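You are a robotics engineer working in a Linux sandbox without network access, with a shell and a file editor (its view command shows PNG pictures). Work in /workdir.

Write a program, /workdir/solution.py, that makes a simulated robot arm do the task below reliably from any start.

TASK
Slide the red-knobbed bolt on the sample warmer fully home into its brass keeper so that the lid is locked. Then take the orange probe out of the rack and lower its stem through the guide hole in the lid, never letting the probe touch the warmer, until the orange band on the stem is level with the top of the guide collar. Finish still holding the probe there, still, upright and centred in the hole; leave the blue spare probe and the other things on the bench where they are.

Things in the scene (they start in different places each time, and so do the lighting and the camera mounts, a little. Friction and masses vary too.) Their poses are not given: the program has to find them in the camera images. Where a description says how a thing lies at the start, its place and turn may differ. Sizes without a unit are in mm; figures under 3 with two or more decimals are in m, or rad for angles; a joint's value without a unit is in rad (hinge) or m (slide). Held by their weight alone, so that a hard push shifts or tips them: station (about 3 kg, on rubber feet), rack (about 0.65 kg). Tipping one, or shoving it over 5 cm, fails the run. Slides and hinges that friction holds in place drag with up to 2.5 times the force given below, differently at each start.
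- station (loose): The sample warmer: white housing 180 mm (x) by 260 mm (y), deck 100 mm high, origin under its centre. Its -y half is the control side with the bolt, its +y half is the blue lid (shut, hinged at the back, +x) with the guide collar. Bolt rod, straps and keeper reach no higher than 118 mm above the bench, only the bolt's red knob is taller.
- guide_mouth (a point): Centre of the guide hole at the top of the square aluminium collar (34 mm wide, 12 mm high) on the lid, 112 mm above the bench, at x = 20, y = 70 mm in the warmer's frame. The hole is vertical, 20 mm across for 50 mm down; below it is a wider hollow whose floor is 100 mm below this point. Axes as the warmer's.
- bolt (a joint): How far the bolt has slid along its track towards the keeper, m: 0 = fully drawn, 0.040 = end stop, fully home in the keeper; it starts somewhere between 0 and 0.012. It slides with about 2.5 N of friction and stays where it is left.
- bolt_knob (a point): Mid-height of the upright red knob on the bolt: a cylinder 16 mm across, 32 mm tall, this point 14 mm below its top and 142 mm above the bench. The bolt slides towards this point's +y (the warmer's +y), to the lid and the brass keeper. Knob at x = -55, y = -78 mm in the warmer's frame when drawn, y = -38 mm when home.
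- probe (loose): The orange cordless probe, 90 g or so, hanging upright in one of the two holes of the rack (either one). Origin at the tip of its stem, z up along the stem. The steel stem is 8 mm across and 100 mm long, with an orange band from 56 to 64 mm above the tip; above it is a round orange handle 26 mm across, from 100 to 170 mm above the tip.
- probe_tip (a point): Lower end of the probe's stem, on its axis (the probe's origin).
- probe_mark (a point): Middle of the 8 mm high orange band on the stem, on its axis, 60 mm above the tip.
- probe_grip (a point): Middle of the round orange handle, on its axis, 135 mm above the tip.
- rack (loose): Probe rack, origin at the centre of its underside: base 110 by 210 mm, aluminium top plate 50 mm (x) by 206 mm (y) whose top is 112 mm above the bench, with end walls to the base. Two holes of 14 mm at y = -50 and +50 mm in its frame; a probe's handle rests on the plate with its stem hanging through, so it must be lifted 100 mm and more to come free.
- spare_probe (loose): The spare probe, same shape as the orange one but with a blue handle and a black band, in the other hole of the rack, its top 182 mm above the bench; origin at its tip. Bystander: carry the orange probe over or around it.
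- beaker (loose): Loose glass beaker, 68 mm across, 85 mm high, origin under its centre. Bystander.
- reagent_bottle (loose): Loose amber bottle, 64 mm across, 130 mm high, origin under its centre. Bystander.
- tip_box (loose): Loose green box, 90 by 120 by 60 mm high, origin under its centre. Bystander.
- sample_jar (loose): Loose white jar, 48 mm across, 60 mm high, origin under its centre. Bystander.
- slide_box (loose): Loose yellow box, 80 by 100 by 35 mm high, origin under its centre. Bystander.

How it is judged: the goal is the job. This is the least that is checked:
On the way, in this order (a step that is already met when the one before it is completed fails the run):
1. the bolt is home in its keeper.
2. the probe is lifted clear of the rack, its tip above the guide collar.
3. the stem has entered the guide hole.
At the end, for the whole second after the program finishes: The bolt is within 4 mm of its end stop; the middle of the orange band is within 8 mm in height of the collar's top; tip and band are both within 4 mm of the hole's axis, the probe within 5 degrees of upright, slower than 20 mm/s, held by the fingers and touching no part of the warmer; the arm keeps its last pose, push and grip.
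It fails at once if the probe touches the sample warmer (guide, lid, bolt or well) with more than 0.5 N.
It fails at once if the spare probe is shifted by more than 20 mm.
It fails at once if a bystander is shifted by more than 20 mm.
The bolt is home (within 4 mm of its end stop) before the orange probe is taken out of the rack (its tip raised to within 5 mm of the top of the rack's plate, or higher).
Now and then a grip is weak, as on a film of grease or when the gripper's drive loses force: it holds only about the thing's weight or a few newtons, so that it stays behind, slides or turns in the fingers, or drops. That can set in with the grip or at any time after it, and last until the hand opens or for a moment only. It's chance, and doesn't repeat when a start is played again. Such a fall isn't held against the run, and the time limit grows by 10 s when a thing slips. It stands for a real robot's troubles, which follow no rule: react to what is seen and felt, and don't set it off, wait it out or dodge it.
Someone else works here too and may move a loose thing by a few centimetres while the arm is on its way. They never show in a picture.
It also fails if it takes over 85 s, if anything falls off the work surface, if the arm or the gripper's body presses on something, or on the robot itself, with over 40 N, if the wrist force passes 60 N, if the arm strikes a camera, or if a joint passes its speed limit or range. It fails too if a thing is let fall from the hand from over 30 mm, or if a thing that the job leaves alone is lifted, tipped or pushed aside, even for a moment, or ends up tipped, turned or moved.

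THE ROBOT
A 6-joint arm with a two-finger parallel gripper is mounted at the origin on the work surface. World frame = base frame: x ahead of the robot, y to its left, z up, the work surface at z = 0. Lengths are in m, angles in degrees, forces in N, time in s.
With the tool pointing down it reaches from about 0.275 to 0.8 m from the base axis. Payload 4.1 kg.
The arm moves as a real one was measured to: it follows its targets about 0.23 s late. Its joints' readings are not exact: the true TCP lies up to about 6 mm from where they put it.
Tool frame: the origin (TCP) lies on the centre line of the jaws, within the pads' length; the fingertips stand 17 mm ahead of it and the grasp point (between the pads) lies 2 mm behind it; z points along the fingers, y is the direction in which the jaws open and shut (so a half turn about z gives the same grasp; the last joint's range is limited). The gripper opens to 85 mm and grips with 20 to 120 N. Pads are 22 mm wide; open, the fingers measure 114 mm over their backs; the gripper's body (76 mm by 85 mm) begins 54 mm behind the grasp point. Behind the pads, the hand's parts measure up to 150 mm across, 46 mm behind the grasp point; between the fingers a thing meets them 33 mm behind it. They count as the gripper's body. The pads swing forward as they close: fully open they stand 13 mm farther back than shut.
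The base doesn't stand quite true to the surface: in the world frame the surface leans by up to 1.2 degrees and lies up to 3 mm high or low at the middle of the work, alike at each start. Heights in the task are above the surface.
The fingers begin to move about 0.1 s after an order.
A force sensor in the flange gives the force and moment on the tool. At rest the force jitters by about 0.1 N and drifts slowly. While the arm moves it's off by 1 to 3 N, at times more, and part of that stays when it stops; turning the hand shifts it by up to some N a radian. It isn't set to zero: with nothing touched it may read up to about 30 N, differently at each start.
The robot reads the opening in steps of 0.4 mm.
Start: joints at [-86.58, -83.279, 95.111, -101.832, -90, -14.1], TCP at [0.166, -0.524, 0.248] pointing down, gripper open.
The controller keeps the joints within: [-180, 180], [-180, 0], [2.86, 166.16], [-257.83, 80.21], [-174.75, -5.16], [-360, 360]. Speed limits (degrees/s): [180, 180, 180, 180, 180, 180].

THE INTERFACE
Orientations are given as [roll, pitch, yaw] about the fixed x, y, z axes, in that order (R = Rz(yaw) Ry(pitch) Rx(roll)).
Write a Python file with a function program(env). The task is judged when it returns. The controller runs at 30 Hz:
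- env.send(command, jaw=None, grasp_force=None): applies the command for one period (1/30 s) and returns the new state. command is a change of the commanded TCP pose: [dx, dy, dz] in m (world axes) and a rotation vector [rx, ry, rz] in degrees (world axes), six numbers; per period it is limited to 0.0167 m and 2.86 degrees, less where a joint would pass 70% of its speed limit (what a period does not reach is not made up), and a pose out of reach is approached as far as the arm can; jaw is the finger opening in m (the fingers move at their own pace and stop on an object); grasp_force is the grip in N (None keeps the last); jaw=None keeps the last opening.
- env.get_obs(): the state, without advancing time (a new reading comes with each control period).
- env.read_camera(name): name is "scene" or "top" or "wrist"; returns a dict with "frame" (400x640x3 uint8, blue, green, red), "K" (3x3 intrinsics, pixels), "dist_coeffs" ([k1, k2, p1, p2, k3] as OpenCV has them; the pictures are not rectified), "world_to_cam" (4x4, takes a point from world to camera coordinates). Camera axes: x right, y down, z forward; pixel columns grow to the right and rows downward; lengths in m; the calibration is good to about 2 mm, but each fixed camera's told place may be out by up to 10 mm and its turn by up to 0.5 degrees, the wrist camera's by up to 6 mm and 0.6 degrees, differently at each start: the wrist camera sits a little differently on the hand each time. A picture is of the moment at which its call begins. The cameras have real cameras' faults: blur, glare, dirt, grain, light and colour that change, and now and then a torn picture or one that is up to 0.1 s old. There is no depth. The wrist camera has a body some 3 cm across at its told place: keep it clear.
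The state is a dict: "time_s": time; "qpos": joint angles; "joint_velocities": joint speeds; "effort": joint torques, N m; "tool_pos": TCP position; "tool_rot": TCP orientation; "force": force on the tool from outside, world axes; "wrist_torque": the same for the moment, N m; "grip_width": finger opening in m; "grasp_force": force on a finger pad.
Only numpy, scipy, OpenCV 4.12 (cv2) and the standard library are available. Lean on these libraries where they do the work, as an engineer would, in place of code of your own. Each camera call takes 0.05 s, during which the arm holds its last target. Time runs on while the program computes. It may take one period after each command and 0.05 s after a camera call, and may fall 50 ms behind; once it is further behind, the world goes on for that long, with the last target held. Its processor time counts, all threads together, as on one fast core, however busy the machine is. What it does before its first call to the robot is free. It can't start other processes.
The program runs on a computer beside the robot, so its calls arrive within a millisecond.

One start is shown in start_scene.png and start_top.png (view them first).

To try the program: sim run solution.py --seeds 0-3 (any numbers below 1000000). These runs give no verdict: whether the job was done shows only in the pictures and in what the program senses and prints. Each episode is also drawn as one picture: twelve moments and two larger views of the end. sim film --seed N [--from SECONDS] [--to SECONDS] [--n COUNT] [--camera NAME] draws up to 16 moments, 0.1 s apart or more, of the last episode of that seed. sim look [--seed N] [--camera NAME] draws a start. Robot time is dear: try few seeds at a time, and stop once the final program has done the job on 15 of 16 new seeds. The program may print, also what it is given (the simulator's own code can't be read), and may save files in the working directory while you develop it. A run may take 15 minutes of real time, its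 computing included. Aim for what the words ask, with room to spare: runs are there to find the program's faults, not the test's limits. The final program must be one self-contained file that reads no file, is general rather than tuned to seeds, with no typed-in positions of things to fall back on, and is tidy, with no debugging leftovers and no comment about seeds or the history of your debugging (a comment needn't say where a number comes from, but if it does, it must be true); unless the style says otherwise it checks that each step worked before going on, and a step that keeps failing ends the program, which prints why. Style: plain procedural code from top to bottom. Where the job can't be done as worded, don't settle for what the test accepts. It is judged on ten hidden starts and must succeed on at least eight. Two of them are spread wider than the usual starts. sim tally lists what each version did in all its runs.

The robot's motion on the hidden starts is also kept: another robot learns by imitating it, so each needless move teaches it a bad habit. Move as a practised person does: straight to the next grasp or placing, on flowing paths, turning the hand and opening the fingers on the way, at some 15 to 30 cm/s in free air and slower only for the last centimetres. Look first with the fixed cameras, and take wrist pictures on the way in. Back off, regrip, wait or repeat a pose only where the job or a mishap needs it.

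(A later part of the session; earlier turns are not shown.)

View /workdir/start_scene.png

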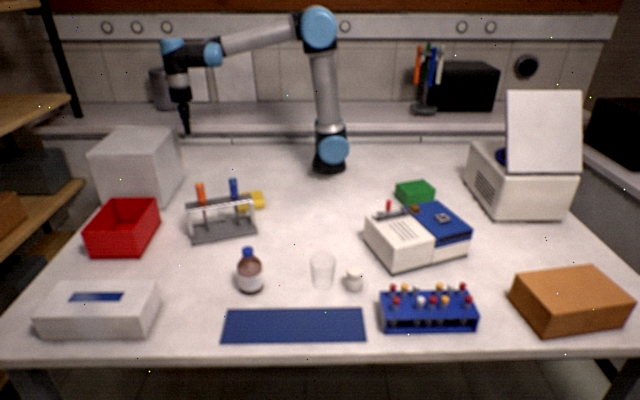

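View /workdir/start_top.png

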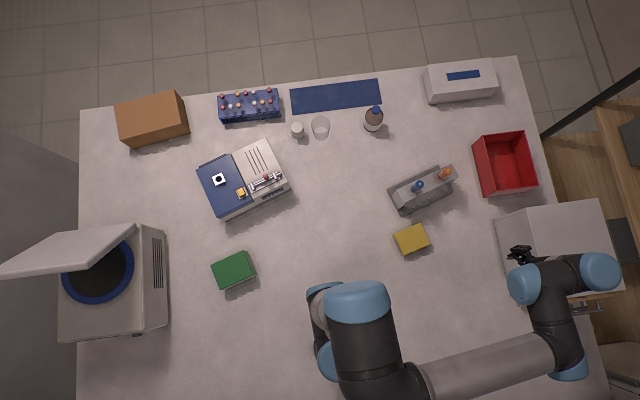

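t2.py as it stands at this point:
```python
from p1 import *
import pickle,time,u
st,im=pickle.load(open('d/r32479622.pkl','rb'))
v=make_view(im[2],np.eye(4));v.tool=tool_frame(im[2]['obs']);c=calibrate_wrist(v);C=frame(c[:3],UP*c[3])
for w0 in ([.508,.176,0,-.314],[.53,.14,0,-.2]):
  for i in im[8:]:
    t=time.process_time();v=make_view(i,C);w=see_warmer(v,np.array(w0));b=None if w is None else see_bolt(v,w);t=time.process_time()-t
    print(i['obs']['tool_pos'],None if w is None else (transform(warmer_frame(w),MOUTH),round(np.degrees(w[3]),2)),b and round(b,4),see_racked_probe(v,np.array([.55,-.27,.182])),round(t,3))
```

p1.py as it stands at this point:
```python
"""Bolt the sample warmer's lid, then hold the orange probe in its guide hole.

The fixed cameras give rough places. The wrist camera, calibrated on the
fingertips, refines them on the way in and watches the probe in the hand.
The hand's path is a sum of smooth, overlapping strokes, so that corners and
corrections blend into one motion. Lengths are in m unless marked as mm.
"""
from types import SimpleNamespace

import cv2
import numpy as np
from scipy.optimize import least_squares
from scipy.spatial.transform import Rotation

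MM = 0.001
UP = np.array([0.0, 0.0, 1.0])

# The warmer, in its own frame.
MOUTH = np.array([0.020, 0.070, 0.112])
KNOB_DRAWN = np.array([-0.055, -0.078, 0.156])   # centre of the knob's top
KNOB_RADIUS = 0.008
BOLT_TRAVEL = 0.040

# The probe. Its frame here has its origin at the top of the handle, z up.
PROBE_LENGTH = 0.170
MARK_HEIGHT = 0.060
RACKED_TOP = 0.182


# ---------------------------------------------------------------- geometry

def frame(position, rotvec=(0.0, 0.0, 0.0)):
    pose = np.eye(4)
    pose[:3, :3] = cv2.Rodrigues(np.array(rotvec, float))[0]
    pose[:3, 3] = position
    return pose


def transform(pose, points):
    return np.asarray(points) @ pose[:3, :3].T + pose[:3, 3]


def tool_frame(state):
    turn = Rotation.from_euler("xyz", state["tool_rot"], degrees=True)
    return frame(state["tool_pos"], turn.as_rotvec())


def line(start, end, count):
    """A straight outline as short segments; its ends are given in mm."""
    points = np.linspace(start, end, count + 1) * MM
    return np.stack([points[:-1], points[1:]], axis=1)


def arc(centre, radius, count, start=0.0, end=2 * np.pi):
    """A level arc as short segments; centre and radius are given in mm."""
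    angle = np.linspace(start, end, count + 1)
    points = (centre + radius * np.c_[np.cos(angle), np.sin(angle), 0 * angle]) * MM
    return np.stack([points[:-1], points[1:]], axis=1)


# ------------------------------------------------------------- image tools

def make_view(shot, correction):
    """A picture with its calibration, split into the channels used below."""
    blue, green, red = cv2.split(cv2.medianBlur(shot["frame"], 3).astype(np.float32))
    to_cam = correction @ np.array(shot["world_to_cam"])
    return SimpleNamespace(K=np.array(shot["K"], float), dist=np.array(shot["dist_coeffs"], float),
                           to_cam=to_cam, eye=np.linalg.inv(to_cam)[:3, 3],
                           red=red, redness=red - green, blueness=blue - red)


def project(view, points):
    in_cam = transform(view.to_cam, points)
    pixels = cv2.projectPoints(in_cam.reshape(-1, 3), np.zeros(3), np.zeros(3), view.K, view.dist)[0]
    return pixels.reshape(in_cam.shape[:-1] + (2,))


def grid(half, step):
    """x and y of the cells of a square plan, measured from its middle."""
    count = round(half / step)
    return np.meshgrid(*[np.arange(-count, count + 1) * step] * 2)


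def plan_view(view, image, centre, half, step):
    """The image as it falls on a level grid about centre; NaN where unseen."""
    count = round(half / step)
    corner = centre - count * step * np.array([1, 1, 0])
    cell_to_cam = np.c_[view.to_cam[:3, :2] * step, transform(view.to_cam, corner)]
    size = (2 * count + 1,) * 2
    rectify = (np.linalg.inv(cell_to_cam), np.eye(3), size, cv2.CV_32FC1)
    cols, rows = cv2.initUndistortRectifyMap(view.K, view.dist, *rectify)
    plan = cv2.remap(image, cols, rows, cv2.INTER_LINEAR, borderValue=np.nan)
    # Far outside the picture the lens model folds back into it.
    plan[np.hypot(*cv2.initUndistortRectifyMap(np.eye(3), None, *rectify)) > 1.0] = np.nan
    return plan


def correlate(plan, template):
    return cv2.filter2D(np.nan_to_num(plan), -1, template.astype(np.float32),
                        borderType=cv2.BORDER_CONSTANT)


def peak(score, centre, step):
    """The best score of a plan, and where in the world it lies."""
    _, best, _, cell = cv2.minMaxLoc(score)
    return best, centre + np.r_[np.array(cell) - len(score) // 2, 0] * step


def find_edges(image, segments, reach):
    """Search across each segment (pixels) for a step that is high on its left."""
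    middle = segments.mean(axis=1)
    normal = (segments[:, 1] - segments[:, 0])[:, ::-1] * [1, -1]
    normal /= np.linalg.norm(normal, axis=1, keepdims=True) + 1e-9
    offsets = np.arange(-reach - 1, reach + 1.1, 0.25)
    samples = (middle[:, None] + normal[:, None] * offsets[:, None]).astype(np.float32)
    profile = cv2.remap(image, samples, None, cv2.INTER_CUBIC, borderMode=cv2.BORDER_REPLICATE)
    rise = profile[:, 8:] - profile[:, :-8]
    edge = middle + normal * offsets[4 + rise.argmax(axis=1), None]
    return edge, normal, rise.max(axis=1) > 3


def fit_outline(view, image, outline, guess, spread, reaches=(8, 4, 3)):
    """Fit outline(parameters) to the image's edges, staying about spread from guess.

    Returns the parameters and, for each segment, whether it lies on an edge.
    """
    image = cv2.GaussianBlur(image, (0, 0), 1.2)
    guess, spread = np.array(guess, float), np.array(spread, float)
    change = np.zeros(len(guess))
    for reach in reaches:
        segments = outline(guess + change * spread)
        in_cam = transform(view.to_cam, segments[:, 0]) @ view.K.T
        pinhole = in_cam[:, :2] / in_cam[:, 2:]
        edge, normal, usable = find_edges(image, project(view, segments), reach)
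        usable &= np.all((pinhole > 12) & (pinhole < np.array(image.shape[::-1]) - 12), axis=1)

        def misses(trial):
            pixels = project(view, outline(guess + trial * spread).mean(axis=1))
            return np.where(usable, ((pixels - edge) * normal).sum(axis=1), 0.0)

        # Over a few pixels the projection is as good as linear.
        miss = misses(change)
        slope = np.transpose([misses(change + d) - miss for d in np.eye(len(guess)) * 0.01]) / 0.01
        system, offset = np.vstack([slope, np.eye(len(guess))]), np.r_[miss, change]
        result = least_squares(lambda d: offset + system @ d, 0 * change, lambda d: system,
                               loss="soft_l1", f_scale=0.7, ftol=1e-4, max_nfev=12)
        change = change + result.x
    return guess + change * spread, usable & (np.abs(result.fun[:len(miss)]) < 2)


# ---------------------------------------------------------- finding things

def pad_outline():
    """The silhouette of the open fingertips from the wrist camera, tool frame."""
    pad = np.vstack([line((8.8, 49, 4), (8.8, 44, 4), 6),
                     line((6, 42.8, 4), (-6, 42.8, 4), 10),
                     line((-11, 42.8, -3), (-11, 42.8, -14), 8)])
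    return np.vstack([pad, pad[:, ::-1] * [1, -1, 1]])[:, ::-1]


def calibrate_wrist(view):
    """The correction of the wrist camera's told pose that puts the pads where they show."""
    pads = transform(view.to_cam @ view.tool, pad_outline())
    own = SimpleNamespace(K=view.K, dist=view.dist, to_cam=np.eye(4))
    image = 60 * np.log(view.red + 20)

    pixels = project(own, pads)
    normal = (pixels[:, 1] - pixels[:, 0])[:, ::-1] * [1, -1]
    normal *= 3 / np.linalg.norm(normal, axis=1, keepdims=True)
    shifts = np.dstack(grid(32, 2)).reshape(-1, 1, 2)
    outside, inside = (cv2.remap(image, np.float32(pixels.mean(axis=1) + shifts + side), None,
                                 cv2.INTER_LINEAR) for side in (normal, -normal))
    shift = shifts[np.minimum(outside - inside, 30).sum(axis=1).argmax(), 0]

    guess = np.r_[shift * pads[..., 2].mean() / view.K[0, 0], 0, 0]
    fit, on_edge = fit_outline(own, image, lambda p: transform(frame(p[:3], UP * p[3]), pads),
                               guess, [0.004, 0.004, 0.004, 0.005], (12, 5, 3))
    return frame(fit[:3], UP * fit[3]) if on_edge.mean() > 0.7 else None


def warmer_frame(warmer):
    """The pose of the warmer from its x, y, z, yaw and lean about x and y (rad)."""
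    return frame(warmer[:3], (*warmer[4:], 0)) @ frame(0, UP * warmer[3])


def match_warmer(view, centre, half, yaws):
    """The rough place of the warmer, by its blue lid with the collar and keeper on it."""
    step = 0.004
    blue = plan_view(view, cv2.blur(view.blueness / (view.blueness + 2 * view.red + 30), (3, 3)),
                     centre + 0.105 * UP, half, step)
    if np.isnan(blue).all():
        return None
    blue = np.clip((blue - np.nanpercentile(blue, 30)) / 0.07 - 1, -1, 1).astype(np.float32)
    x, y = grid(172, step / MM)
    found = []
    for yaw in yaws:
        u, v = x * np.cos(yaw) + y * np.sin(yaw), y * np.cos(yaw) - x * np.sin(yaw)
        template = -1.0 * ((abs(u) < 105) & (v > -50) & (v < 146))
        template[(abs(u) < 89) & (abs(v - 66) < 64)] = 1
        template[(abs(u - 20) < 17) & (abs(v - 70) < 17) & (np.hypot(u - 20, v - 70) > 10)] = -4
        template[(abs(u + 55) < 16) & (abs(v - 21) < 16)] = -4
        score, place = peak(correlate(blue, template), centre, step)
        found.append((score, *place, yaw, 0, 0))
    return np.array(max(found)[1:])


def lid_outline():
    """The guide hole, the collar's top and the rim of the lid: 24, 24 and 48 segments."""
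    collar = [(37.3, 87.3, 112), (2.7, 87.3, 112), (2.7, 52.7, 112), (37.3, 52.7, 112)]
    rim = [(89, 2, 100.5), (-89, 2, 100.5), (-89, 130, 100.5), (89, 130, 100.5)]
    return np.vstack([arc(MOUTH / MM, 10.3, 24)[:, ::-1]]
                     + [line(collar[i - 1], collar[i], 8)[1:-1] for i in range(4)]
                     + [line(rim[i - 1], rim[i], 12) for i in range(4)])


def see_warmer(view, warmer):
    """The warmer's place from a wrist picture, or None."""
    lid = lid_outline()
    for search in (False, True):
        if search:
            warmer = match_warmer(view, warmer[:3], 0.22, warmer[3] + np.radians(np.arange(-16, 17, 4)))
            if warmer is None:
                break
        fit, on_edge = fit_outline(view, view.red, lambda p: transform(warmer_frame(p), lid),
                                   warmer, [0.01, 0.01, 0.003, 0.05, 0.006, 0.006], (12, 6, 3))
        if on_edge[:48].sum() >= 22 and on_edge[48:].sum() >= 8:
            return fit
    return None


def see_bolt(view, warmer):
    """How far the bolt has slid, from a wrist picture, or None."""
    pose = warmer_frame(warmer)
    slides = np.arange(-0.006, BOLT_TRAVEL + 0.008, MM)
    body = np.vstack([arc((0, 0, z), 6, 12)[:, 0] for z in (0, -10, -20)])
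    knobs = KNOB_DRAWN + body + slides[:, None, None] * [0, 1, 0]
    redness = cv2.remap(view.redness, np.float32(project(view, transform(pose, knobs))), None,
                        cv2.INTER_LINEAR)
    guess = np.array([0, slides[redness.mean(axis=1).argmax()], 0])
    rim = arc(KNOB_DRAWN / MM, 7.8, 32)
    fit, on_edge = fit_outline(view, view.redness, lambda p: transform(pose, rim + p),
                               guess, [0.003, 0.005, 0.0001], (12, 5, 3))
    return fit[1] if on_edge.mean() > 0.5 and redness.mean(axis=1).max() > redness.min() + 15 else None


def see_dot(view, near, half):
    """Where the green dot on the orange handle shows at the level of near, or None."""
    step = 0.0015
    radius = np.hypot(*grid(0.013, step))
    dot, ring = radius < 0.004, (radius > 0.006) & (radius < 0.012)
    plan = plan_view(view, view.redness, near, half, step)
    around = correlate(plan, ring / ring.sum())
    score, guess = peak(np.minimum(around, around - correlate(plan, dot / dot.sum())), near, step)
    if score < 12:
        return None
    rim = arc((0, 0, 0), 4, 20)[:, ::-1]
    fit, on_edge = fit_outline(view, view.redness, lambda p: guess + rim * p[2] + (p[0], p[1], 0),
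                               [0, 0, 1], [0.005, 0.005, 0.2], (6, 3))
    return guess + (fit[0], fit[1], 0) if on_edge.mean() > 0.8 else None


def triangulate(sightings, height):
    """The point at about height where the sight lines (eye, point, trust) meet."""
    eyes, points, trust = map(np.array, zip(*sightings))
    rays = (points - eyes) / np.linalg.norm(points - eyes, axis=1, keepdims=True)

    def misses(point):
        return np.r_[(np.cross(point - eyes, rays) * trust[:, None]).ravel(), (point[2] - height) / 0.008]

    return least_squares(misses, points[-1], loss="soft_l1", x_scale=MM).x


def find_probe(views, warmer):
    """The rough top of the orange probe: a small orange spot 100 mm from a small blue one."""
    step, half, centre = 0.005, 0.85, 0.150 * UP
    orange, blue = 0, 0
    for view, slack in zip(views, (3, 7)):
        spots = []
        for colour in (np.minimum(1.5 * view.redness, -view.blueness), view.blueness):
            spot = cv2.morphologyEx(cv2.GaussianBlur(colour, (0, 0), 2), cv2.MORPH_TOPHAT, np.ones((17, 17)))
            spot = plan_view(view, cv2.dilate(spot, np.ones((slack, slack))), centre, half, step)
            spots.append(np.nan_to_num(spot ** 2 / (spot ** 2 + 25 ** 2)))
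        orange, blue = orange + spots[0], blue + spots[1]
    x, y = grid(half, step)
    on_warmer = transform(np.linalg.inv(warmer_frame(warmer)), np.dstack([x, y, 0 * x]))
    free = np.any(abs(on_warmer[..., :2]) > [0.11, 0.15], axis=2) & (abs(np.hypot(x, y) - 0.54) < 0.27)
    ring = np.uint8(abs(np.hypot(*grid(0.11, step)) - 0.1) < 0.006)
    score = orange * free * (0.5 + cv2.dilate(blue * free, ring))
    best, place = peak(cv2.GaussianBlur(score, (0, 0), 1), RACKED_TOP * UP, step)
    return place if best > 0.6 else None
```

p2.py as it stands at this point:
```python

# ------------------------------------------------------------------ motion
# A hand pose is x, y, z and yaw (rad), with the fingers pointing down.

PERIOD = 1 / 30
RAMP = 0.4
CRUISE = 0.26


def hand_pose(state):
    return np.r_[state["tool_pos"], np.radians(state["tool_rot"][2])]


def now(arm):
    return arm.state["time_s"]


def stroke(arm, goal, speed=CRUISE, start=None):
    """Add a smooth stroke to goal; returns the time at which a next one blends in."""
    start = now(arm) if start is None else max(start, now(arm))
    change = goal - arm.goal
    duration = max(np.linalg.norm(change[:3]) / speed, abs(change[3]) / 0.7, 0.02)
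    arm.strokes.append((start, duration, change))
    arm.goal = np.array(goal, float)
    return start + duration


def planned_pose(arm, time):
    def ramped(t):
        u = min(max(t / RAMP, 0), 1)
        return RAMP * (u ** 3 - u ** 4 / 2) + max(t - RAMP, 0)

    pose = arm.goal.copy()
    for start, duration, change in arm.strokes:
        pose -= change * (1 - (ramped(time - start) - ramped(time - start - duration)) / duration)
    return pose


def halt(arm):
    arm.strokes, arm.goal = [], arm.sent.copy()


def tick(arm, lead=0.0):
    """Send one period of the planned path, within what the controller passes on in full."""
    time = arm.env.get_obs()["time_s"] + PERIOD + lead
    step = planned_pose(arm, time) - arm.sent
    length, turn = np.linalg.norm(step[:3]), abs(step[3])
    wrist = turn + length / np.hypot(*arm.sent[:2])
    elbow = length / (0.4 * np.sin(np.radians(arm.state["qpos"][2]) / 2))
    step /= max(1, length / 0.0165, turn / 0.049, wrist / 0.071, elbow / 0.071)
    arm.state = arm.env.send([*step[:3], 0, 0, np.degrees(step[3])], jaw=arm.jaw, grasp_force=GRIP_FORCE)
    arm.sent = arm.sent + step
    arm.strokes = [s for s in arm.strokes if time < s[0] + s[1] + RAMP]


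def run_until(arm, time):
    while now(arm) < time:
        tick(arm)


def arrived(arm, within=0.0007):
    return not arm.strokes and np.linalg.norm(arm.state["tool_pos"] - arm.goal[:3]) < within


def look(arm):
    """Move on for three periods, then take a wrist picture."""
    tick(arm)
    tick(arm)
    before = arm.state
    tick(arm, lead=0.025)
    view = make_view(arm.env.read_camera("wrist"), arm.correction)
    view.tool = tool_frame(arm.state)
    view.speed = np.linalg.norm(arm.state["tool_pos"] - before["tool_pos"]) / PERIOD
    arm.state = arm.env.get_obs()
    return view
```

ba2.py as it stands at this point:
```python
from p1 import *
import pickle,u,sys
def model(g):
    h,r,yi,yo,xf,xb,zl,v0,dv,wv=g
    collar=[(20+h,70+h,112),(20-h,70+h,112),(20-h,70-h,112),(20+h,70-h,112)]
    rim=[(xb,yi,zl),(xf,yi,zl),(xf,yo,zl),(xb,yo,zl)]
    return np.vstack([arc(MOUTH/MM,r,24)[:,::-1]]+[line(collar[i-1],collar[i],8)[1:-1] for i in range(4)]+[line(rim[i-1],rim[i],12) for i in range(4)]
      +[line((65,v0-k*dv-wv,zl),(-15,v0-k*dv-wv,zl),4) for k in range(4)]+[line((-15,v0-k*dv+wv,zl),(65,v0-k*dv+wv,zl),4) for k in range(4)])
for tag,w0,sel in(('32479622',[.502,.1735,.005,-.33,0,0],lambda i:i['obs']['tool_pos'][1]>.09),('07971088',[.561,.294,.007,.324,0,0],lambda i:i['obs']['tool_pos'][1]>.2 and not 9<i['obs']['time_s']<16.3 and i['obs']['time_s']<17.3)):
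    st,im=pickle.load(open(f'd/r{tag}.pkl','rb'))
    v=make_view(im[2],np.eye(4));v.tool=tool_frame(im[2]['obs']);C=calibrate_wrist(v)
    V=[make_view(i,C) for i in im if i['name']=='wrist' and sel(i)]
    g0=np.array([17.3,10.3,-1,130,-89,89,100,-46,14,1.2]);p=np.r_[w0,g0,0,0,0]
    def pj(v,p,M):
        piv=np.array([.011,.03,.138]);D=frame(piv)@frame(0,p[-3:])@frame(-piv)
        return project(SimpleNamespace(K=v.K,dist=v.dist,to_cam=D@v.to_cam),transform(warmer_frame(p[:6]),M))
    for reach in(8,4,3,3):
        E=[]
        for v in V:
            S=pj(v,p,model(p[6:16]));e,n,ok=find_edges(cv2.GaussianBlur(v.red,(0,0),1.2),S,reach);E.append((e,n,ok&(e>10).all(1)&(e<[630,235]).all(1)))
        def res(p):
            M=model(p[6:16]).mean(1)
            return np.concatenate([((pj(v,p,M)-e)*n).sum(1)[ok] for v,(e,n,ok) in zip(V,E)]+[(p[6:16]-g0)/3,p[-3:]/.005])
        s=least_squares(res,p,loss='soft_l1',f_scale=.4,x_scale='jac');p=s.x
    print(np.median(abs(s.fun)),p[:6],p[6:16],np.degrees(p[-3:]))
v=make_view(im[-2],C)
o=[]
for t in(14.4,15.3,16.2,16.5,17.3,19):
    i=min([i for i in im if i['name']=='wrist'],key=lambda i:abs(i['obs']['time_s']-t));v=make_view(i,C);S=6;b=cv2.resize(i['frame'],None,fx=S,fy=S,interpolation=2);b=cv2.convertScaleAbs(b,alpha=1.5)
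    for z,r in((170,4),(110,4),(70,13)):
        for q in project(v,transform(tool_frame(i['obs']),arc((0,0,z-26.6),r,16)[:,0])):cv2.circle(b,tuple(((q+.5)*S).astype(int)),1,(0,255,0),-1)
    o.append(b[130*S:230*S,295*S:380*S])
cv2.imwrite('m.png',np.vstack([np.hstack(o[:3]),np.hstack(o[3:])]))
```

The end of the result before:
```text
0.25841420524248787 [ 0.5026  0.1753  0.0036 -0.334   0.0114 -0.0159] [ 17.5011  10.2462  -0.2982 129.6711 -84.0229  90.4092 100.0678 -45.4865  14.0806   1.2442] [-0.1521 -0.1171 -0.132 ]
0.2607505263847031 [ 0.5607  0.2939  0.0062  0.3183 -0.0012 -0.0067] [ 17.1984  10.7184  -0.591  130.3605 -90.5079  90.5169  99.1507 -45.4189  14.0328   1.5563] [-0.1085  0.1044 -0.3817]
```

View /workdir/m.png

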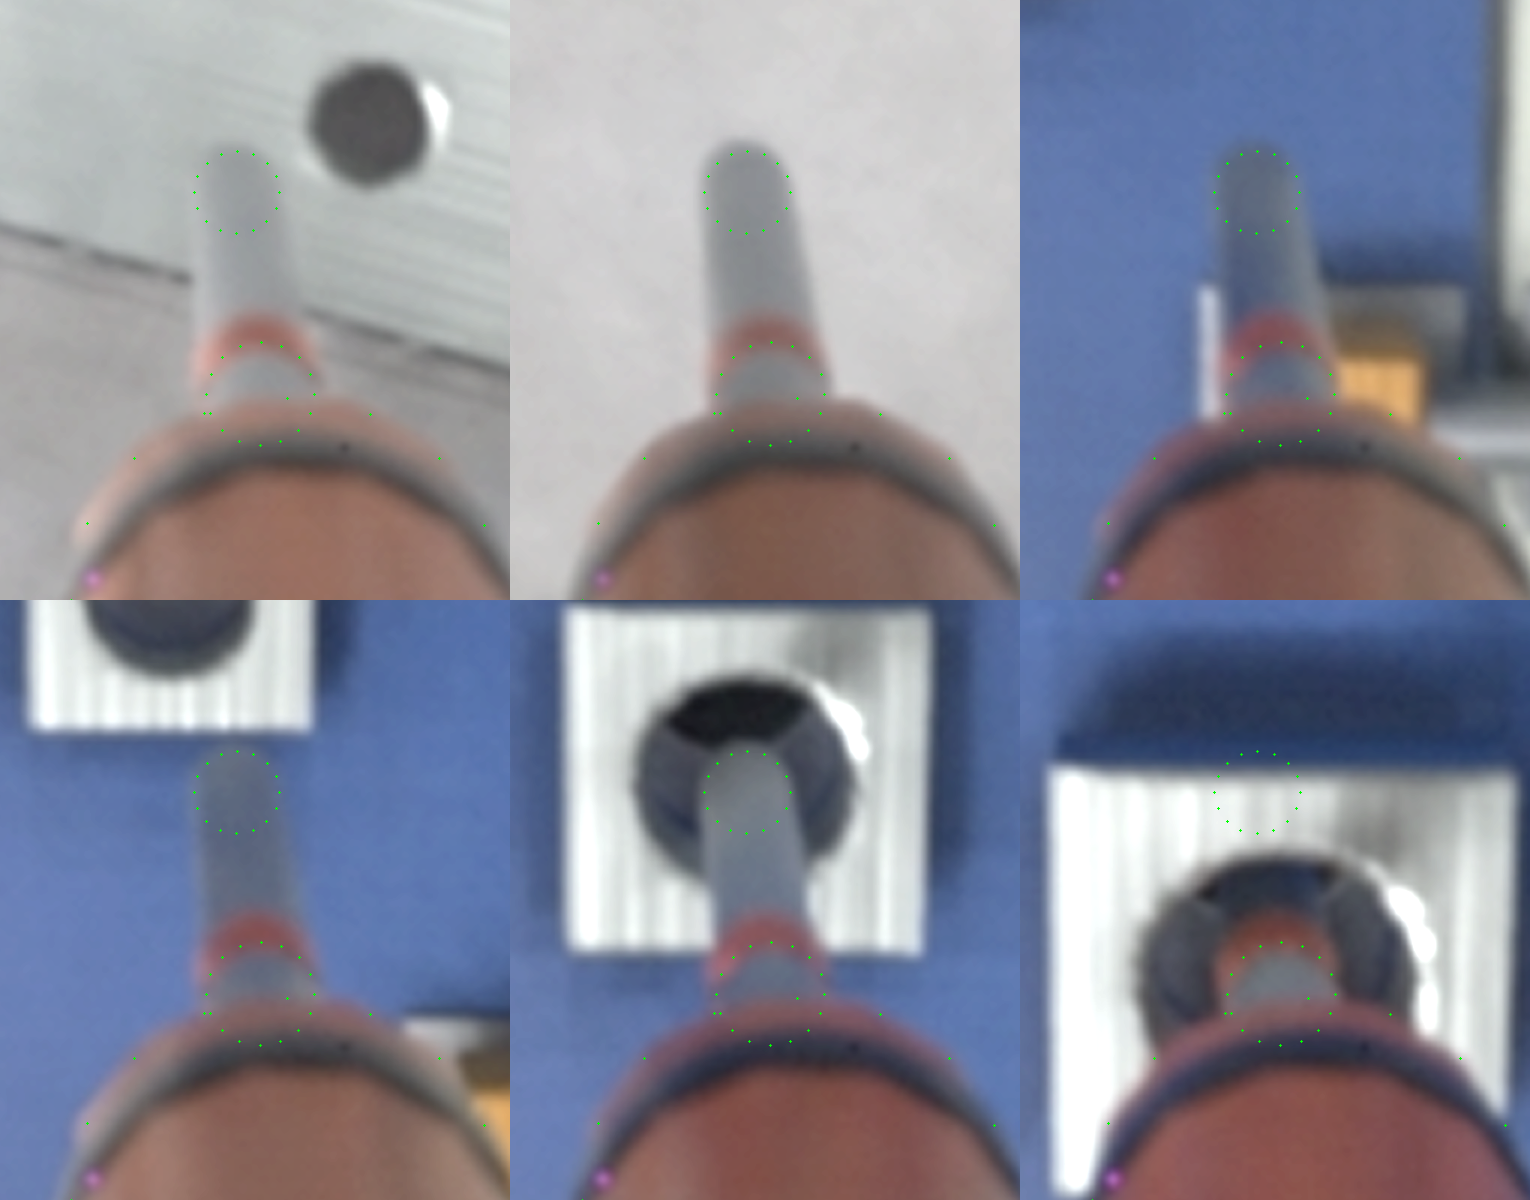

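```bash
cd /workdir; python3 - <<'E'
s=open('p1.py').read()
def rep(a,b):
    global s
    assert a in s,a
    s=s.replace(a,b)
a=s.index("def lid_outline");b=s.index("def see_bolt")
s=s[:a]+'''def warmer_outline():
    """The guide hole and collar (48 segments), the seam (12), the lid's rim (24), the vents (32)."""
    collar = [(37.3, 87.3, 112), (2.7, 87.3, 112), (2.7, 52.7, 112), (37.3, 52.7, 112)]
    parts = [arc(MOUTH / MM, 10.4, 24)[:, ::-1]]
    parts += [line(collar[i - 1], collar[i], 8)[1:-1] for i in range(4)]
    parts += [line((80, -0.5, 100), (-35, -0.5, 100), 12), line((-90, 10, 100), (-90, 125, 100), 6),
              line((-85, 130, 100), (85, 130, 100), 12), line((90, 125, 100), (90, 10, 100), 6)]
    for y in -45.5 - 14 * np.arange(4):
        parts += [line((60, y - 1.4, 100), (-15, y - 1.4, 100), 4),
                  line((-15, y + 1.4, 100), (60, y + 1.4, 100), 4)]
    return np.vstack(parts)


def see_warmer(view, warmer, need_collar):
    """The warmer's place from a wrist picture, or None."""
    outline = warmer_outline()
    spread = [0.01, 0.01, 0.003, 0.05, 0.003, 0.003]
    for search in (False, True):
        if search:
            warmer = match_warmer(view, warmer[:3], 0.22, warmer[3] + np.radians(np.arange(-16, 17, 4)))
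            if warmer is None:
                break
        # The vents look alike, so they join in only once the lid has been fitted.
        fit = warmer
        for part, reaches in ((outline[:-32], (12, 6)), (outline, (6, 3))):
            fit, on_edge = fit_outline(view, view.red, lambda p: transform(warmer_frame(p), part),
                                       np.r_[fit[:4], 0, 0], spread, reaches)
        collar, seam, rim, vents = map(np.sum, np.split(on_edge, [48, 60, 84]))
        if collar >= 24 and seam + rim + vents >= 12:
            return fit
        if search and not need_collar and seam >= 4 and vents >= 14:
            return fit
    return None


'''+s[b:]
rep("def triangulate",'''def probe_frame(held):
    """The probe in the hand's frame, from the x and y at which its axis passes the pads,
    the height of its top above the TCP, and its lean about x and y (rad)."""
    return frame((*held[:2], 0), (*held[3:], 0)) @ frame(UP * held[2])


def see_held_probe(view, held):
    """How the probe sits in the hand, by its dot, lower grip ring and band, or None."""
    dot = see_dot(view, (view.hand @ probe_frame(held))[:3, 3], 0.04)
    if dot is None:
        return None
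    eye, dot = transform(np.linalg.inv(view.hand @ probe_frame(held)), [view.eye, dot])
    rise = dot[2] - dot[0] * (eye[2] - dot[2]) / (eye[0] - dot[0])
    marks = np.vstack([arc((0, 0, 0), 4, 20)[:, ::-1], arc((0, 0, -56), 13, 10, -0.8, 1.1),
                       arc((0, 0, -106), 4.4, 6, -0.7, 1.0)[:, ::-1], arc((0, 0, -114), 4.4, 8, -0.9, 1.2)])
    fit, on_edge = fit_outline(view, view.redness,
                               lambda p: transform(view.hand @ probe_frame(np.r_[held[0], p]), marks),
                               held[1:] + [0, rise, 0, 0], [0.0005, 0.005, 0.004, 0.01], (7, 3))
    return np.r_[held[0], fit] if on_edge[20:].sum() >= 10 else held + [0, 0, rise, 0, 0]


def triangulate''')
rep('''def tool_frame(state):
    turn = Rotation.from_euler("xyz", state["tool_rot"], degrees=True)
    return frame(state["tool_pos"], turn.as_rotvec())''','''def hand_frame(state):
    """The tool frame turned over about x, so that z points up."""
    turn = Rotation.from_euler("xyz", state["tool_rot"], degrees=True)
    return frame(state["tool_pos"], turn.as_rotvec()) @ np.diag([1, -1, -1, 1])''')
rep("tool frame.\"\"\"\n    pad","in the hand's frame.\"\"\"\n    pad")
rep('''line((8.8, 49, 4), (8.8, 44, 4), 6),
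                     line((6, 42.8, 4), (-6, 42.8, 4), 10),
                     line((-11, 42.8, -3), (-11, 42.8, -14), 8)])
    return np.vstack([pad, pad[:, ::-1] * [1, -1, 1]])[:, ::-1]''','''line((8.3, 49, -4), (8.3, 44, -4), 6),
                     line((6, 42.8, -4), (-6, 42.8, -4), 10),
                     line((-11.3, 42.8, 3), (-11.3, 42.8, 14), 8)])
    return np.vstack([pad, pad[:, ::-1] * [1, -1, 1]])''')
rep("view.to_cam @ view.tool","view.to_cam @ view.hand")
rep("if on_edge.mean() > 0.8 else None","if on_edge.mean() >= 0.7 else None")
rep("RACKED_TOP = 0.182\n",'''RACKED_TOP = 0.182

# The hand.
OPENING = 0.050          # astride the knob or the handle
GRIP_DEPTH = 0.026       # the TCP below the top of the handle
GRIP_FORCE = 40
FULL_FORCE = 120
HOVER = 0.125            # height of travel above the knob and the grasp
LIFT = 0.195             # takes the probe's tip over the spare probe

PERIOD = 1 / 30
RAMP = 0.4               # s, to gather or lose speed
CRUISE = 0.26            # m/s
''')
open('p1.py','w').write(s)
s=open('p2.py').read()
rep('''
PERIOD = 1 / 30
RAMP = 0.4
CRUISE = 0.26

''','')
rep("view.tool = tool_frame","view.hand = hand_frame")
rep("grasp_force=GRIP_FORCE","grasp_force=arm.grip")
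open('p2.py','w').write(s)
E
cat > p3.py <<'E'

def at_height(pose, height):
    return np.r_[pose[:2], height, pose[3]]


def gap(a, b):
    """The level distance between two poses."""
    return np.hypot(*(a[:2] - b[:2]))


def close_in(arm):
    """Travel on until the goal is in the wrist camera's view."""
    while gap(arm.state["tool_pos"], arm.goal) > 0.14:
        tick(arm)


def home_in(arm, sight, gate, last_speed, watch=lambda: None):
    """Come down on the hand pose that sight(picture) gives, steering on the way.

    The last stretch, from the height gate above that pose, is entered only when
    lined up. Returns what went wrong (watch may report it too), or None.
    """
    goals, stage, blend = [], "hover", 0.0
    deadline = now(arm) + 7
    rest_force = arm.state["force"][2]
    while now(arm) < deadline:
        goal = sight(look(arm))
        trouble = watch()
        if stage == "hover":
            rest_force = arm.state["force"][2]
        elif arm.state["force"][2] - rest_force > 10:
            trouble = "the hand met something on the way down"
        if goal is not None:
            goals.append(goal)
        agreed = goal is not None and len(goals) > 1 and gap(goal, goals[-2]) < 0.002
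        if stage == "last" and agreed and gap(goal, arm.sent) > 0.005:
            trouble = "the target moved"
        if trouble:
            halt(arm)
            return trouble

        if goal is not None:
            goal = np.median(goals[-3:], axis=0)
            height = {"hover": arm.goal[2], "gate": goal[2] + gate, "last": goal[2]}[stage]
            aim = np.r_[goal[:2], height, arm.goal[3] if stage == "last" else goal[3]]
            if gap(aim, arm.goal) > 0.0004 or abs(height - arm.goal[2]) > (0.001 if stage == "last" else 0.004):
                stroke(arm, aim, 0.12)
            if stage == "hover" and len(goals) > 1 and gap(goal, arm.sent) < 0.05:
                stage, blend = "gate", stroke(arm, at_height(arm.goal, goal[2] + gate), 0.17)
            elif stage == "gate" and agreed and gap(goal, arm.sent) < 0.0015 and now(arm) > blend - 0.15:
                stage, blend = "last", stroke(arm, at_height(arm.goal, goal[2]), last_speed, blend)
                deadline = blend + 3
        if stage == "last" and np.linalg.norm(arm.state["tool_pos"] - arm.goal[:3]) < 0.004:
            return None
    halt(arm)
    return "the target was not seen well enough"


# ----------------------------------------------------------------- the job
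# Each step returns what went wrong, or None.

def fixed_views(arm):
    return [make_view(arm.env.read_camera(name), np.eye(4)) for name in ("top", "scene")]


def survey(arm, job):
    """Find the warmer and the probe roughly, and calibrate the wrist camera."""
    views = fixed_views(arm)
    job.warmer = match_warmer(views[0], np.array([0.4, 0, 0]), 0.6, np.radians(np.arange(-72, 73, 6)))
    job.top = find_probe(views, job.warmer)
    wrist = make_view(arm.env.read_camera("wrist"), np.eye(4))
    wrist.hand = hand_frame(arm.state)
    arm.correction = calibrate_wrist(wrist)
    arm.state = arm.env.get_obs()
    if job.top is None:
        return "the orange probe is not to be seen"
    if arm.correction is None:
        return "the wrist camera does not show the fingertips"
    return None


def pushing_pose(warmer, slide):
    """The hand astride the knob, with the rear pad where it holds the bolt at slide."""
    tcp = KNOB_DRAWN + (0, slide + OPENING / 2 - KNOB_RADIUS, -0.010)
    return np.r_[transform(warmer_frame(warmer), tcp), warmer[3]]


def push_to_stop(arm, warmer):
    """Push the knob until the force jumps; returns the slide at which it did, or None."""
    drawn, track = pushing_pose(warmer, 0)[:3], warmer_frame(warmer)[:3, 1]
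    rest_force, forces = arm.state["force"], []
    blend = stroke(arm, pushing_pose(warmer, BOLT_TRAVEL - 0.004), 0.07)
    end = stroke(arm, pushing_pose(warmer, BOLT_TRAVEL + 0.008), 0.010, blend) + 2 * RAMP
    while now(arm) < end:
        tick(arm)
        slide = (arm.state["tool_pos"] - drawn) @ track
        forces.append((rest_force - arm.state["force"]) @ track)
        if forces[-1] > 16 or (slide > 0.033 and forces[-1] > np.median(forces[-12:]) + 3.5):
            print('DBG push',slide,np.round(forces[-14:],1))
            return slide
    return None


def lock_lid(arm, job):
    """Slide the bolt home with the inside of one finger, and check it while rising."""
    def sight(view):
        warmer = see_warmer(view, job.warmer, need_collar=False)
        if warmer is None:
            return None
        fits.append(warmer)
        job.warmer = np.median(fits[-5:], axis=0)
        return pushing_pose(warmer, -0.006)

    fits = []
    stroke(arm, pushing_pose(job.warmer, -0.006) + (0, 0, HOVER, 0))
    close_in(arm)
    trouble = home_in(arm, sight, 0.040, 0.10)
    if trouble:
        run_until(arm, stroke(arm, at_height(arm.goal, pushing_pose(job.warmer, 0)[2] + HOVER)))
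        return trouble

    stop = push_to_stop(arm, job.warmer)
    # The command runs ahead of the hand: take that lead back at once.
    arm.strokes, arm.goal = [], hand_pose(arm.state)
    stroke(arm, arm.goal - np.r_[0.006 * warmer_frame(job.warmer)[:3, 1], 0])
    stroke(arm, arm.goal + (0, 0, HOVER, 0), 0.2, now(arm) + 0.15)
    slides = [see_bolt(look(arm), job.warmer) for _ in range(4)]
    print('DBG bolt',now(arm),len(fits),job.warmer,slides)
    slides = [slide for slide in slides if slide is not None]
    if stop is None:
        return "the bolt's end stop was not felt"
    if np.median(slides or [stop]) < BOLT_TRAVEL - 0.004:
        return "the bolt stopped short of home"
    return None


def holding(arm):
    return 0.020 < arm.state["grip_width"] < 0.030


def grasp_probe(arm, job):
    """Close the fingers on the handle of the racked probe."""
    def sight(view):
        dot = see_dot(view, job.top, 0.09)
        if dot is None:
            return None
        if gap(dot, job.top) > 0.012:
            sightings.clear()
        sightings.append((view.eye, dot, 1 / (0.0002 + 0.004 * view.speed)))
        job.top = triangulate(sightings, RACKED_TOP + job.warmer[2] / 2)
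        return np.r_[job.top - GRIP_DEPTH * UP, arm.goal[3]]

    sightings = []
    arm.jaw, arm.grip = OPENING, GRIP_FORCE
    stroke(arm, np.r_[job.top[:2], arm.goal[2:]])
    close_in(arm)
    trouble = home_in(arm, sight, 0.052, 0.11)
    if trouble:
        return trouble

    arm.jaw = 0.0
    deadline = now(arm) + 1
    while now(arm) < deadline and not (holding(arm) and arm.state["grasp_force"] > GRIP_FORCE / 2):
        tick(arm)
    x, _, height = transform(np.linalg.inv(hand_frame(arm.state)), job.top)
    job.held = np.array([x, 0, height, 0, 0])
    job.seats = [job.held]
    print('DBG grasp',now(arm),len(sightings),job.top,job.held,arm.state['grasp_force'])
    return None if holding(arm) else "the fingers missed the handle"


def track_probe(arm, job, view):
    """Note how the probe sits in the hand, and squeeze harder if it has slid."""
    held = see_held_probe(view, job.held)
    if held is None or abs(held[2]-job.seats[0][2])>.001 or arm.state['grasp_force']<30: print('DBG held',round(now(arm),2),held,arm.state['tool_pos'],arm.state['grasp_force'],arm.state['grip_width'])
    if held is not None:
        job.seats.append(held)
        job.held = np.r_[held[:3], np.median(job.seats[-5:], axis=0)[3:]]
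    if slid(job) > 0.002:
        arm.grip = FULL_FORCE


def slid(job):
    return job.seats[0][2] - job.held[2]


def holding_pose(arm, job, height, place):
    """The hand pose that puts the point of the probe's axis at height above its tip on place."""
    point = transform(probe_frame(job.held), (height - PROBE_LENGTH) * UP)
    return np.r_[place - transform(frame(0, arm.goal[3] * UP), point), arm.goal[3]]


def lift_probe(arm, job):
    """Draw the probe straight up out of the rack."""
    blend = stroke(arm, arm.goal + (0, 0, LIFT, 0), 0.22)
    while now(arm) < blend - 0.05:
        track_probe(arm, job, look(arm))
        if not holding(arm) or slid(job) > 0.006:
            halt(arm)
            return "the probe slipped while being lifted"
    return None


def insert_probe(arm, job):
    """Carry the probe to the guide hole and lower it until the band is level with the collar."""
    def sight(view):
        track_probe(arm, job, view)
        if gap(arm.state["tool_pos"], arm.goal) > 0.14:
            return None
        warmer = see_warmer(view, job.warmer, need_collar=True)
        if warmer is None:
            return None
        job.warmer = warmer
        return final_pose()

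    def final_pose():
        # Centring the middle of the sunken stem shares any lean between tip and band.
        mouth = transform(warmer_frame(job.warmer), MOUTH)
        return holding_pose(arm, job, MARK_HEIGHT / 2, mouth - MARK_HEIGHT / 2 * UP)

    def watch():
        if not holding(arm):
            return "the probe dropped out of the fingers"
        creep = -np.diff([seat[2] for seat in job.seats[-5:]])
        if slid(job) > 0.025 or np.all(creep > 0.0004):
            return "the probe is sliding out of the fingers"
        if np.hypot(*job.held[3:]) > np.radians(3):
            return "the probe turned in the fingers"
        return None

    stroke(arm, at_height(final_pose(), arm.goal[2]))
    trouble = home_in(arm, sight, MARK_HEIGHT + 0.020, 0.075, watch)
    deadline = now(arm) + 3
    while not trouble:
        sight(look(arm))
        miss = final_pose()[:3] - arm.state["tool_pos"]
        trouble = watch()
        if not trouble and arrived(arm):
            print('DBG final',now(arm),miss,job.held,job.warmer,len(job.seats))
            if np.hypot(*miss[:2]) < 0.0015 and abs(miss[2]) < 0.003:
                return None
            stroke(arm, arm.goal + np.r_[np.clip(miss, -0.004, 0.004) * (0.4, 0.4, 1), 0], 0.03)
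        if now(arm) > deadline:
            trouble = "the probe did not settle in the middle of the hole"
    return trouble


def return_probe(arm, job):
    """Hang the probe back in the rack, which stands it upright for a fresh grip."""
    def seated():
        return holding_pose(arm, job, 0, job.top - (PROBE_LENGTH - 0.002) * UP)

    if gap(arm.goal, job.top) > 0.01:
        blend = stroke(arm, at_height(arm.goal, seated()[2] + LIFT), 0.2)
        blend = stroke(arm, at_height(seated(), arm.goal[2]), start=blend)
        while now(arm) < blend + 0.1 and holding(arm):
            track_probe(arm, job, look(arm))
    rest_force = arm.state["force"][2]
    while holding(arm) and arm.state["tool_pos"][2] > seated()[2] + 0.002:
        # Short strokes keep pace with a probe that is still sliding.
        stroke(arm, at_height(arm.goal, max(seated()[2], arm.goal[2] - 0.022)), 0.15)
        track_probe(arm, job, look(arm))
        if arm.state["force"][2] - rest_force > 10:
            halt(arm)
            break
    if holding(arm) and arm.state["tool_pos"][2] > seated()[2] + 0.015:
        return "the probe does not go back into the rack"
    return None


def program(env):
    np.set_printoptions(precision=4,suppress=True,linewidth=170) #DBG
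    state = env.get_obs()
    arm = SimpleNamespace(env=env, state=state, sent=hand_pose(state), goal=hand_pose(state),
                          strokes=[], jaw=OPENING, grip=GRIP_FORCE, correction=None)
    job = SimpleNamespace(warmer=None, top=None, held=None, seats=[])

    for step in (survey, lock_lid):
        for _ in range(3):
            trouble = step(arm, job)
            if not trouble:
                break
            print(f"Trouble: {trouble}.")
        else:
            print(f"Giving up: {trouble}.")
            return

    for _ in range(4):
        trouble = grasp_probe(arm, job) or lift_probe(arm, job) or insert_probe(arm, job)
        if not trouble:
            print("Done: the lid is bolted and the probe is held at its mark.")
            return
        print(f"Trouble: {trouble}.")
        if holding(arm):
            trouble = return_probe(arm, job)
            if trouble:
                break
        arm.jaw = OPENING
        run_until(arm, now(arm) + 0.35)
        run_until(arm, stroke(arm, at_height(arm.goal, max(arm.goal[2], job.top[2] + 0.03))))
    print(f"Giving up: {trouble}.")
E
cat > t2.py <<'E'
from p1 import *
import pickle,time,u,p1
for tag,w0 in(('32479622',[.508,.176,0,-.314,0,0]),('07971088',[.552,.308,0,.314,0,0])):
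  st,im=pickle.load(open(f'd/r{tag}.pkl','rb'))
  v=make_view(im[2],np.eye(4));v.hand=hand_frame(im[2]['obs']);C=calibrate_wrist(v);w0=np.array(w0)
  for i in im[3:]:
    if i['name']!='wrist' or i['obs']['tool_pos'][1]<0:continue
    t=time.process_time();v=make_view(i,C);v.hand=hand_frame(i['obs']);w=see_warmer(v,w0,False);b=None if w is None else see_bolt(v,w)
    h=see_held_probe(v,np.array([-.0004,0,.0266,0,0])) if i['obs']['grasp_force']>5 else None;t=time.process_time()-t
    if w is not None:w0=w
    print(i['obs']['tool_pos'],None if w is None else np.r_[transform(warmer_frame(w),MOUTH),transform(warmer_frame(w),KNOB_DRAWN),w[3:]],b and round(b,4),h,round(t,3))
E
python3 t2.py
```

```text
[0.4166 0.0138 0.2752] [ 0.541   0.2364  0.1141  0.4238  0.1189  0.1581 -0.315  -0.0003 -0.0001] 0.0048 None 0.05
[0.4431 0.0724 0.278 ] [ 0.5417  0.2353  0.1159  0.4233  0.119   0.1599 -0.3253 -0.     -0.0002] 0.0051 None 0.024
[0.4577 0.1049 0.2795] [ 0.5418  0.2349  0.1167  0.4225  0.1194  0.1603 -0.3331  0.0026 -0.0003] 0.0055 None 0.02
[0.4626 0.1157 0.2799] [ 0.5418  0.2346  0.117   0.4223  0.1193  0.1604 -0.335   0.0046 -0.001 ] 0.0058 None 0.023
[0.4631 0.1168 0.28  ] [ 0.5418  0.2346  0.117   0.4222  0.1193  0.1604 -0.3357  0.0048 -0.0011] 0.0059 None 0.022
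[0.4631 0.1169 0.28  ] [ 0.5418  0.2346  0.117   0.4222  0.1193  0.1604 -0.3356  0.0047 -0.0009] 0.0059 None 0.021
[0.4303 0.1291 0.23  ] [ 0.5418  0.2344  0.1171  0.4219  0.1196  0.1607 -0.3385  0.0021 -0.0008] 0.0058 None 0.021
[0.4198 0.1011 0.19  ] [ 0.5412  0.2345  0.1152  0.4217  0.1194  0.1592 -0.3351 -0.0004 -0.    ] 0.0056 None 0.057
[0.4408 0.1572 0.19  ] [ 0.542   0.2345  0.1168  0.4223  0.1193  0.1603 -0.3359  0.0031 -0.0014] 0.0063 None 0.015
[0.5495 0.2339 0.29  ] [ 0.5421  0.2348  0.1153  0.4227  0.1196  0.1591 -0.3338  0.0004 -0.0011] 0.007 None 0.015
[0.5496 0.234  0.2001] [ 0.5419  0.2344  0.1161  0.4226  0.119   0.1595 -0.3337  0.0038 -0.001 ] None None 0.016
[0.5496 0.234  0.29  ] [ 0.5416  0.2336  0.1158  0.4223  0.118   0.1593 -0.3324  0.0038 -0.0009] None None 0.017
[0.494  0.1648 0.269 ] None None None 0.036
[0.5112 0.2025 0.2697] None None None 0.051
[0.5177 0.2174 0.2699] [0.5549 0.3673 0.1176 0.532  0.2029 0.1615 0.3308 0.0006 0.0003] 0.0047 None 0.028
[0.52  0.223 0.27 ] [0.5549 0.3669 0.1177 0.5318 0.2025 0.1615 0.3288 0.0015 0.0001] 0.0049 None 0.024
[0.5212 0.2239 0.27  ] [0.5551 0.3667 0.1177 0.5315 0.2024 0.1615 0.326  0.0013 0.0001] 0.0047 None 0.024
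[0.5236 0.2205 0.2691] [0.5551 0.3664 0.1177 0.5312 0.2021 0.1614 0.3246 0.0015 0.0002] 0.0048 None 0.018
[0.5271 0.2144 0.2622] [0.555  0.3663 0.1172 0.5312 0.2021 0.161  0.3252 0.0009 0.0004] 0.0048 None 0.015
[0.5291 0.2103 0.2464] [0.5548 0.3664 0.1168 0.5311 0.2022 0.1607 0.3253 0.0008 0.0009] 0.0047 None 0.015
[0.5297 0.2085 0.2253] [ 0.5548  0.3665  0.1166  0.5316  0.2023  0.1606  0.3283 -0.0001  0.0013] 0.0048 None 0.048
[0.5296 0.2077 0.2048] [ 0.5548  0.3666  0.1168  0.5318  0.2023  0.1608  0.3294 -0.      0.002 ] 0.0049 None 0.061
[0.5293 0.2073 0.1877] None None None 0.057
[0.5292 0.2072 0.1734] None None None 0.057
[0.529  0.2072 0.163 ] None None None 0.04
[0.529  0.2072 0.158 ] None None None 0.036
[0.5129 0.2558 0.1557] None None None 0.037
[0.513  0.2554 0.1556] None None None 0.037
[0.514  0.252  0.1567] None None None 0.036
[0.5156 0.2471 0.1651] None None None 0.036
[0.5169 0.2439 0.1902] [ 0.5555  0.367   0.1186  0.5321  0.2026  0.1623  0.3297  0.0011 -0.0078] 0.0397 None 0.016
[0.5166 0.2398 0.2189] [ 0.5553  0.3667  0.1188  0.5323  0.2023  0.1624  0.332   0.001  -0.0078] 0.0399 None 0.016
[0.5129 0.2239 0.2479] None None None 0.038
[0.5055 0.1948 0.2679] None None None 0.039
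[0.47   0.0296 0.3517] None None [-0.0004  0.      0.0263  0.001  -0.0038] 0.046
[0.48   0.0672 0.3518] None None [-0.0004  0.0001  0.0264  0.0014 -0.004 ] 0.045
[0.49   0.1048 0.3519] None None [-0.0004  0.0001  0.0263  0.0011 -0.0041] 0.043
[0.5    0.1424 0.352 ] None None [-0.0004  0.      0.0263  0.0012 -0.004 ] 0.046
[0.51   0.1801 0.3521] None None [-0.0004  0.0001  0.0263  0.0014 -0.0044] 0.044
[0.52   0.2178 0.3522] [ 0.5549  0.3682  0.1171  0.5331  0.2037  0.1612  0.3372 -0.0003  0.0009] 0.0391 [-0.0004  0.0001  0.0264  0.0012 -0.0044] 0.023
[0.5301 0.2555 0.3522] [0.5554 0.3679 0.1176 0.5339 0.2034 0.1616 0.3383 0.0002 0.0014] 0.0387 [-0.0004  0.0001  0.0264  0.0019 -0.0047] 0.022
[0.5401 0.2932 0.3523] [0.5557 0.3676 0.1178 0.5335 0.2032 0.1617 0.3344 0.0004 0.0007] 0.0394 [-0.0004  0.0001  0.0263  0.0019 -0.0054] 0.023
[0.549  0.3274 0.3522] [0.5559 0.3671 0.1177 0.5336 0.2027 0.1617 0.3338 0.0004 0.0004] 0.0396 [-0.0004  0.      0.0263  0.0017 -0.0065] 0.023
[0.5543 0.3501 0.3518] [ 0.5562  0.3669  0.1181  0.5331  0.2025  0.1619  0.3294  0.001  -0.0004] 0.0397 [-0.0004  0.      0.0263  0.0008 -0.0069] 0.023
[0.5565 0.3606 0.3507] [ 0.5563  0.3666  0.1181  0.5325  0.2024  0.162   0.3257  0.001  -0.0002] 0.0398 [-0.0004  0.      0.0263  0.0008 -0.0065] 0.021
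[0.5574 0.3649 0.3438] [ 0.5563  0.3665  0.118   0.5325  0.2023  0.1618  0.3253  0.0011 -0.0005] 0.04 [-0.0004 -0.      0.0263  0.0009 -0.0063] 0.022
[0.5579 0.3664 0.328 ] [0.5563 0.3666 0.1179 0.5324 0.2024 0.1618 0.3244 0.0006 0.0002] 0.0397 [-0.0004  0.      0.0263  0.0008 -0.0063] 0.022
[0.5581 0.3669 0.3082] [ 0.5564  0.3666  0.118   0.5327  0.2024  0.1619  0.3258  0.0008 -0.0001] 0.0399 [-0.0004  0.      0.0262  0.0008 -0.0069] 0.022
[0.558  0.367  0.2914] [0.5563 0.3666 0.1183 0.5325 0.2024 0.1621 0.3245 0.0008 0.0011] 0.0401 [-0.0004  0.      0.0263  0.0006 -0.0067] 0.021
[0.5579 0.367  0.2792] [ 0.5564  0.3666  0.1181  0.5326  0.2024  0.1618  0.3261  0.0012 -0.003 ] 0.0452 [-0.0004  0.      0.0263  0.0014 -0.006 ] 0.024
[0.5579 0.367  0.2692] [ 0.5563  0.3666  0.1184  0.5323  0.2024  0.1622  0.3236  0.0016 -0.0001] None [-0.0004  0.      0.0263  0.0007 -0.0053] 0.023
[0.5578 0.367  0.2599] [0.5564 0.3667 0.1184 0.5325 0.2025 0.1622 0.3242 0.0013 0.0001] None [-0.0004  0.      0.0263  0.0011 -0.0047] 0.022
[0.5578 0.367  0.2508] [ 0.5564  0.3667  0.1184  0.5325  0.2025  0.1622  0.3245  0.0013 -0.0006] None [-0.0004  0.      0.0264  0.0008 -0.0045] 0.021
[0.5578 0.367  0.2418] [ 0.5566  0.3668  0.1183  0.5329  0.2025  0.1621  0.3259  0.0011 -0.0006] None [-0.0004  0.      0.0264  0.0012 -0.0042] 0.022
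[0.5578 0.367  0.2328] [0.5565 0.3668 0.1185 0.5329 0.2025 0.1623 0.326  0.0015 0.0007] None [-0.0004  0.      0.0264  0.0012 -0.0047] 0.022
[0.5579 0.367  0.2238] [ 0.5565  0.3667  0.1184  0.5329  0.2024  0.162   0.3261  0.0026 -0.0005] None [-0.0004  0.      0.0263  0.0011 -0.0063] 0.023
[0.558  0.3671 0.2156] [ 0.5566  0.3668  0.1185  0.5329  0.2024  0.162   0.3264  0.0028 -0.0013] None [-0.0004 -0.      0.0263  0.0006 -0.0073] 0.025
[0.5581 0.3672 0.2103] [ 0.5567  0.3669  0.1185  0.5329  0.2025  0.1621  0.3255  0.0025 -0.0009] None [-0.0004  0.      0.0264  0.0009 -0.0051] 0.025
[0.5582 0.3672 0.2072] [ 0.5567  0.3669  0.1185  0.5328  0.2026  0.1621  0.3251  0.0022 -0.0016] None [-0.0004  0.0001  0.0263  0.0015 -0.0055] 0.022
```

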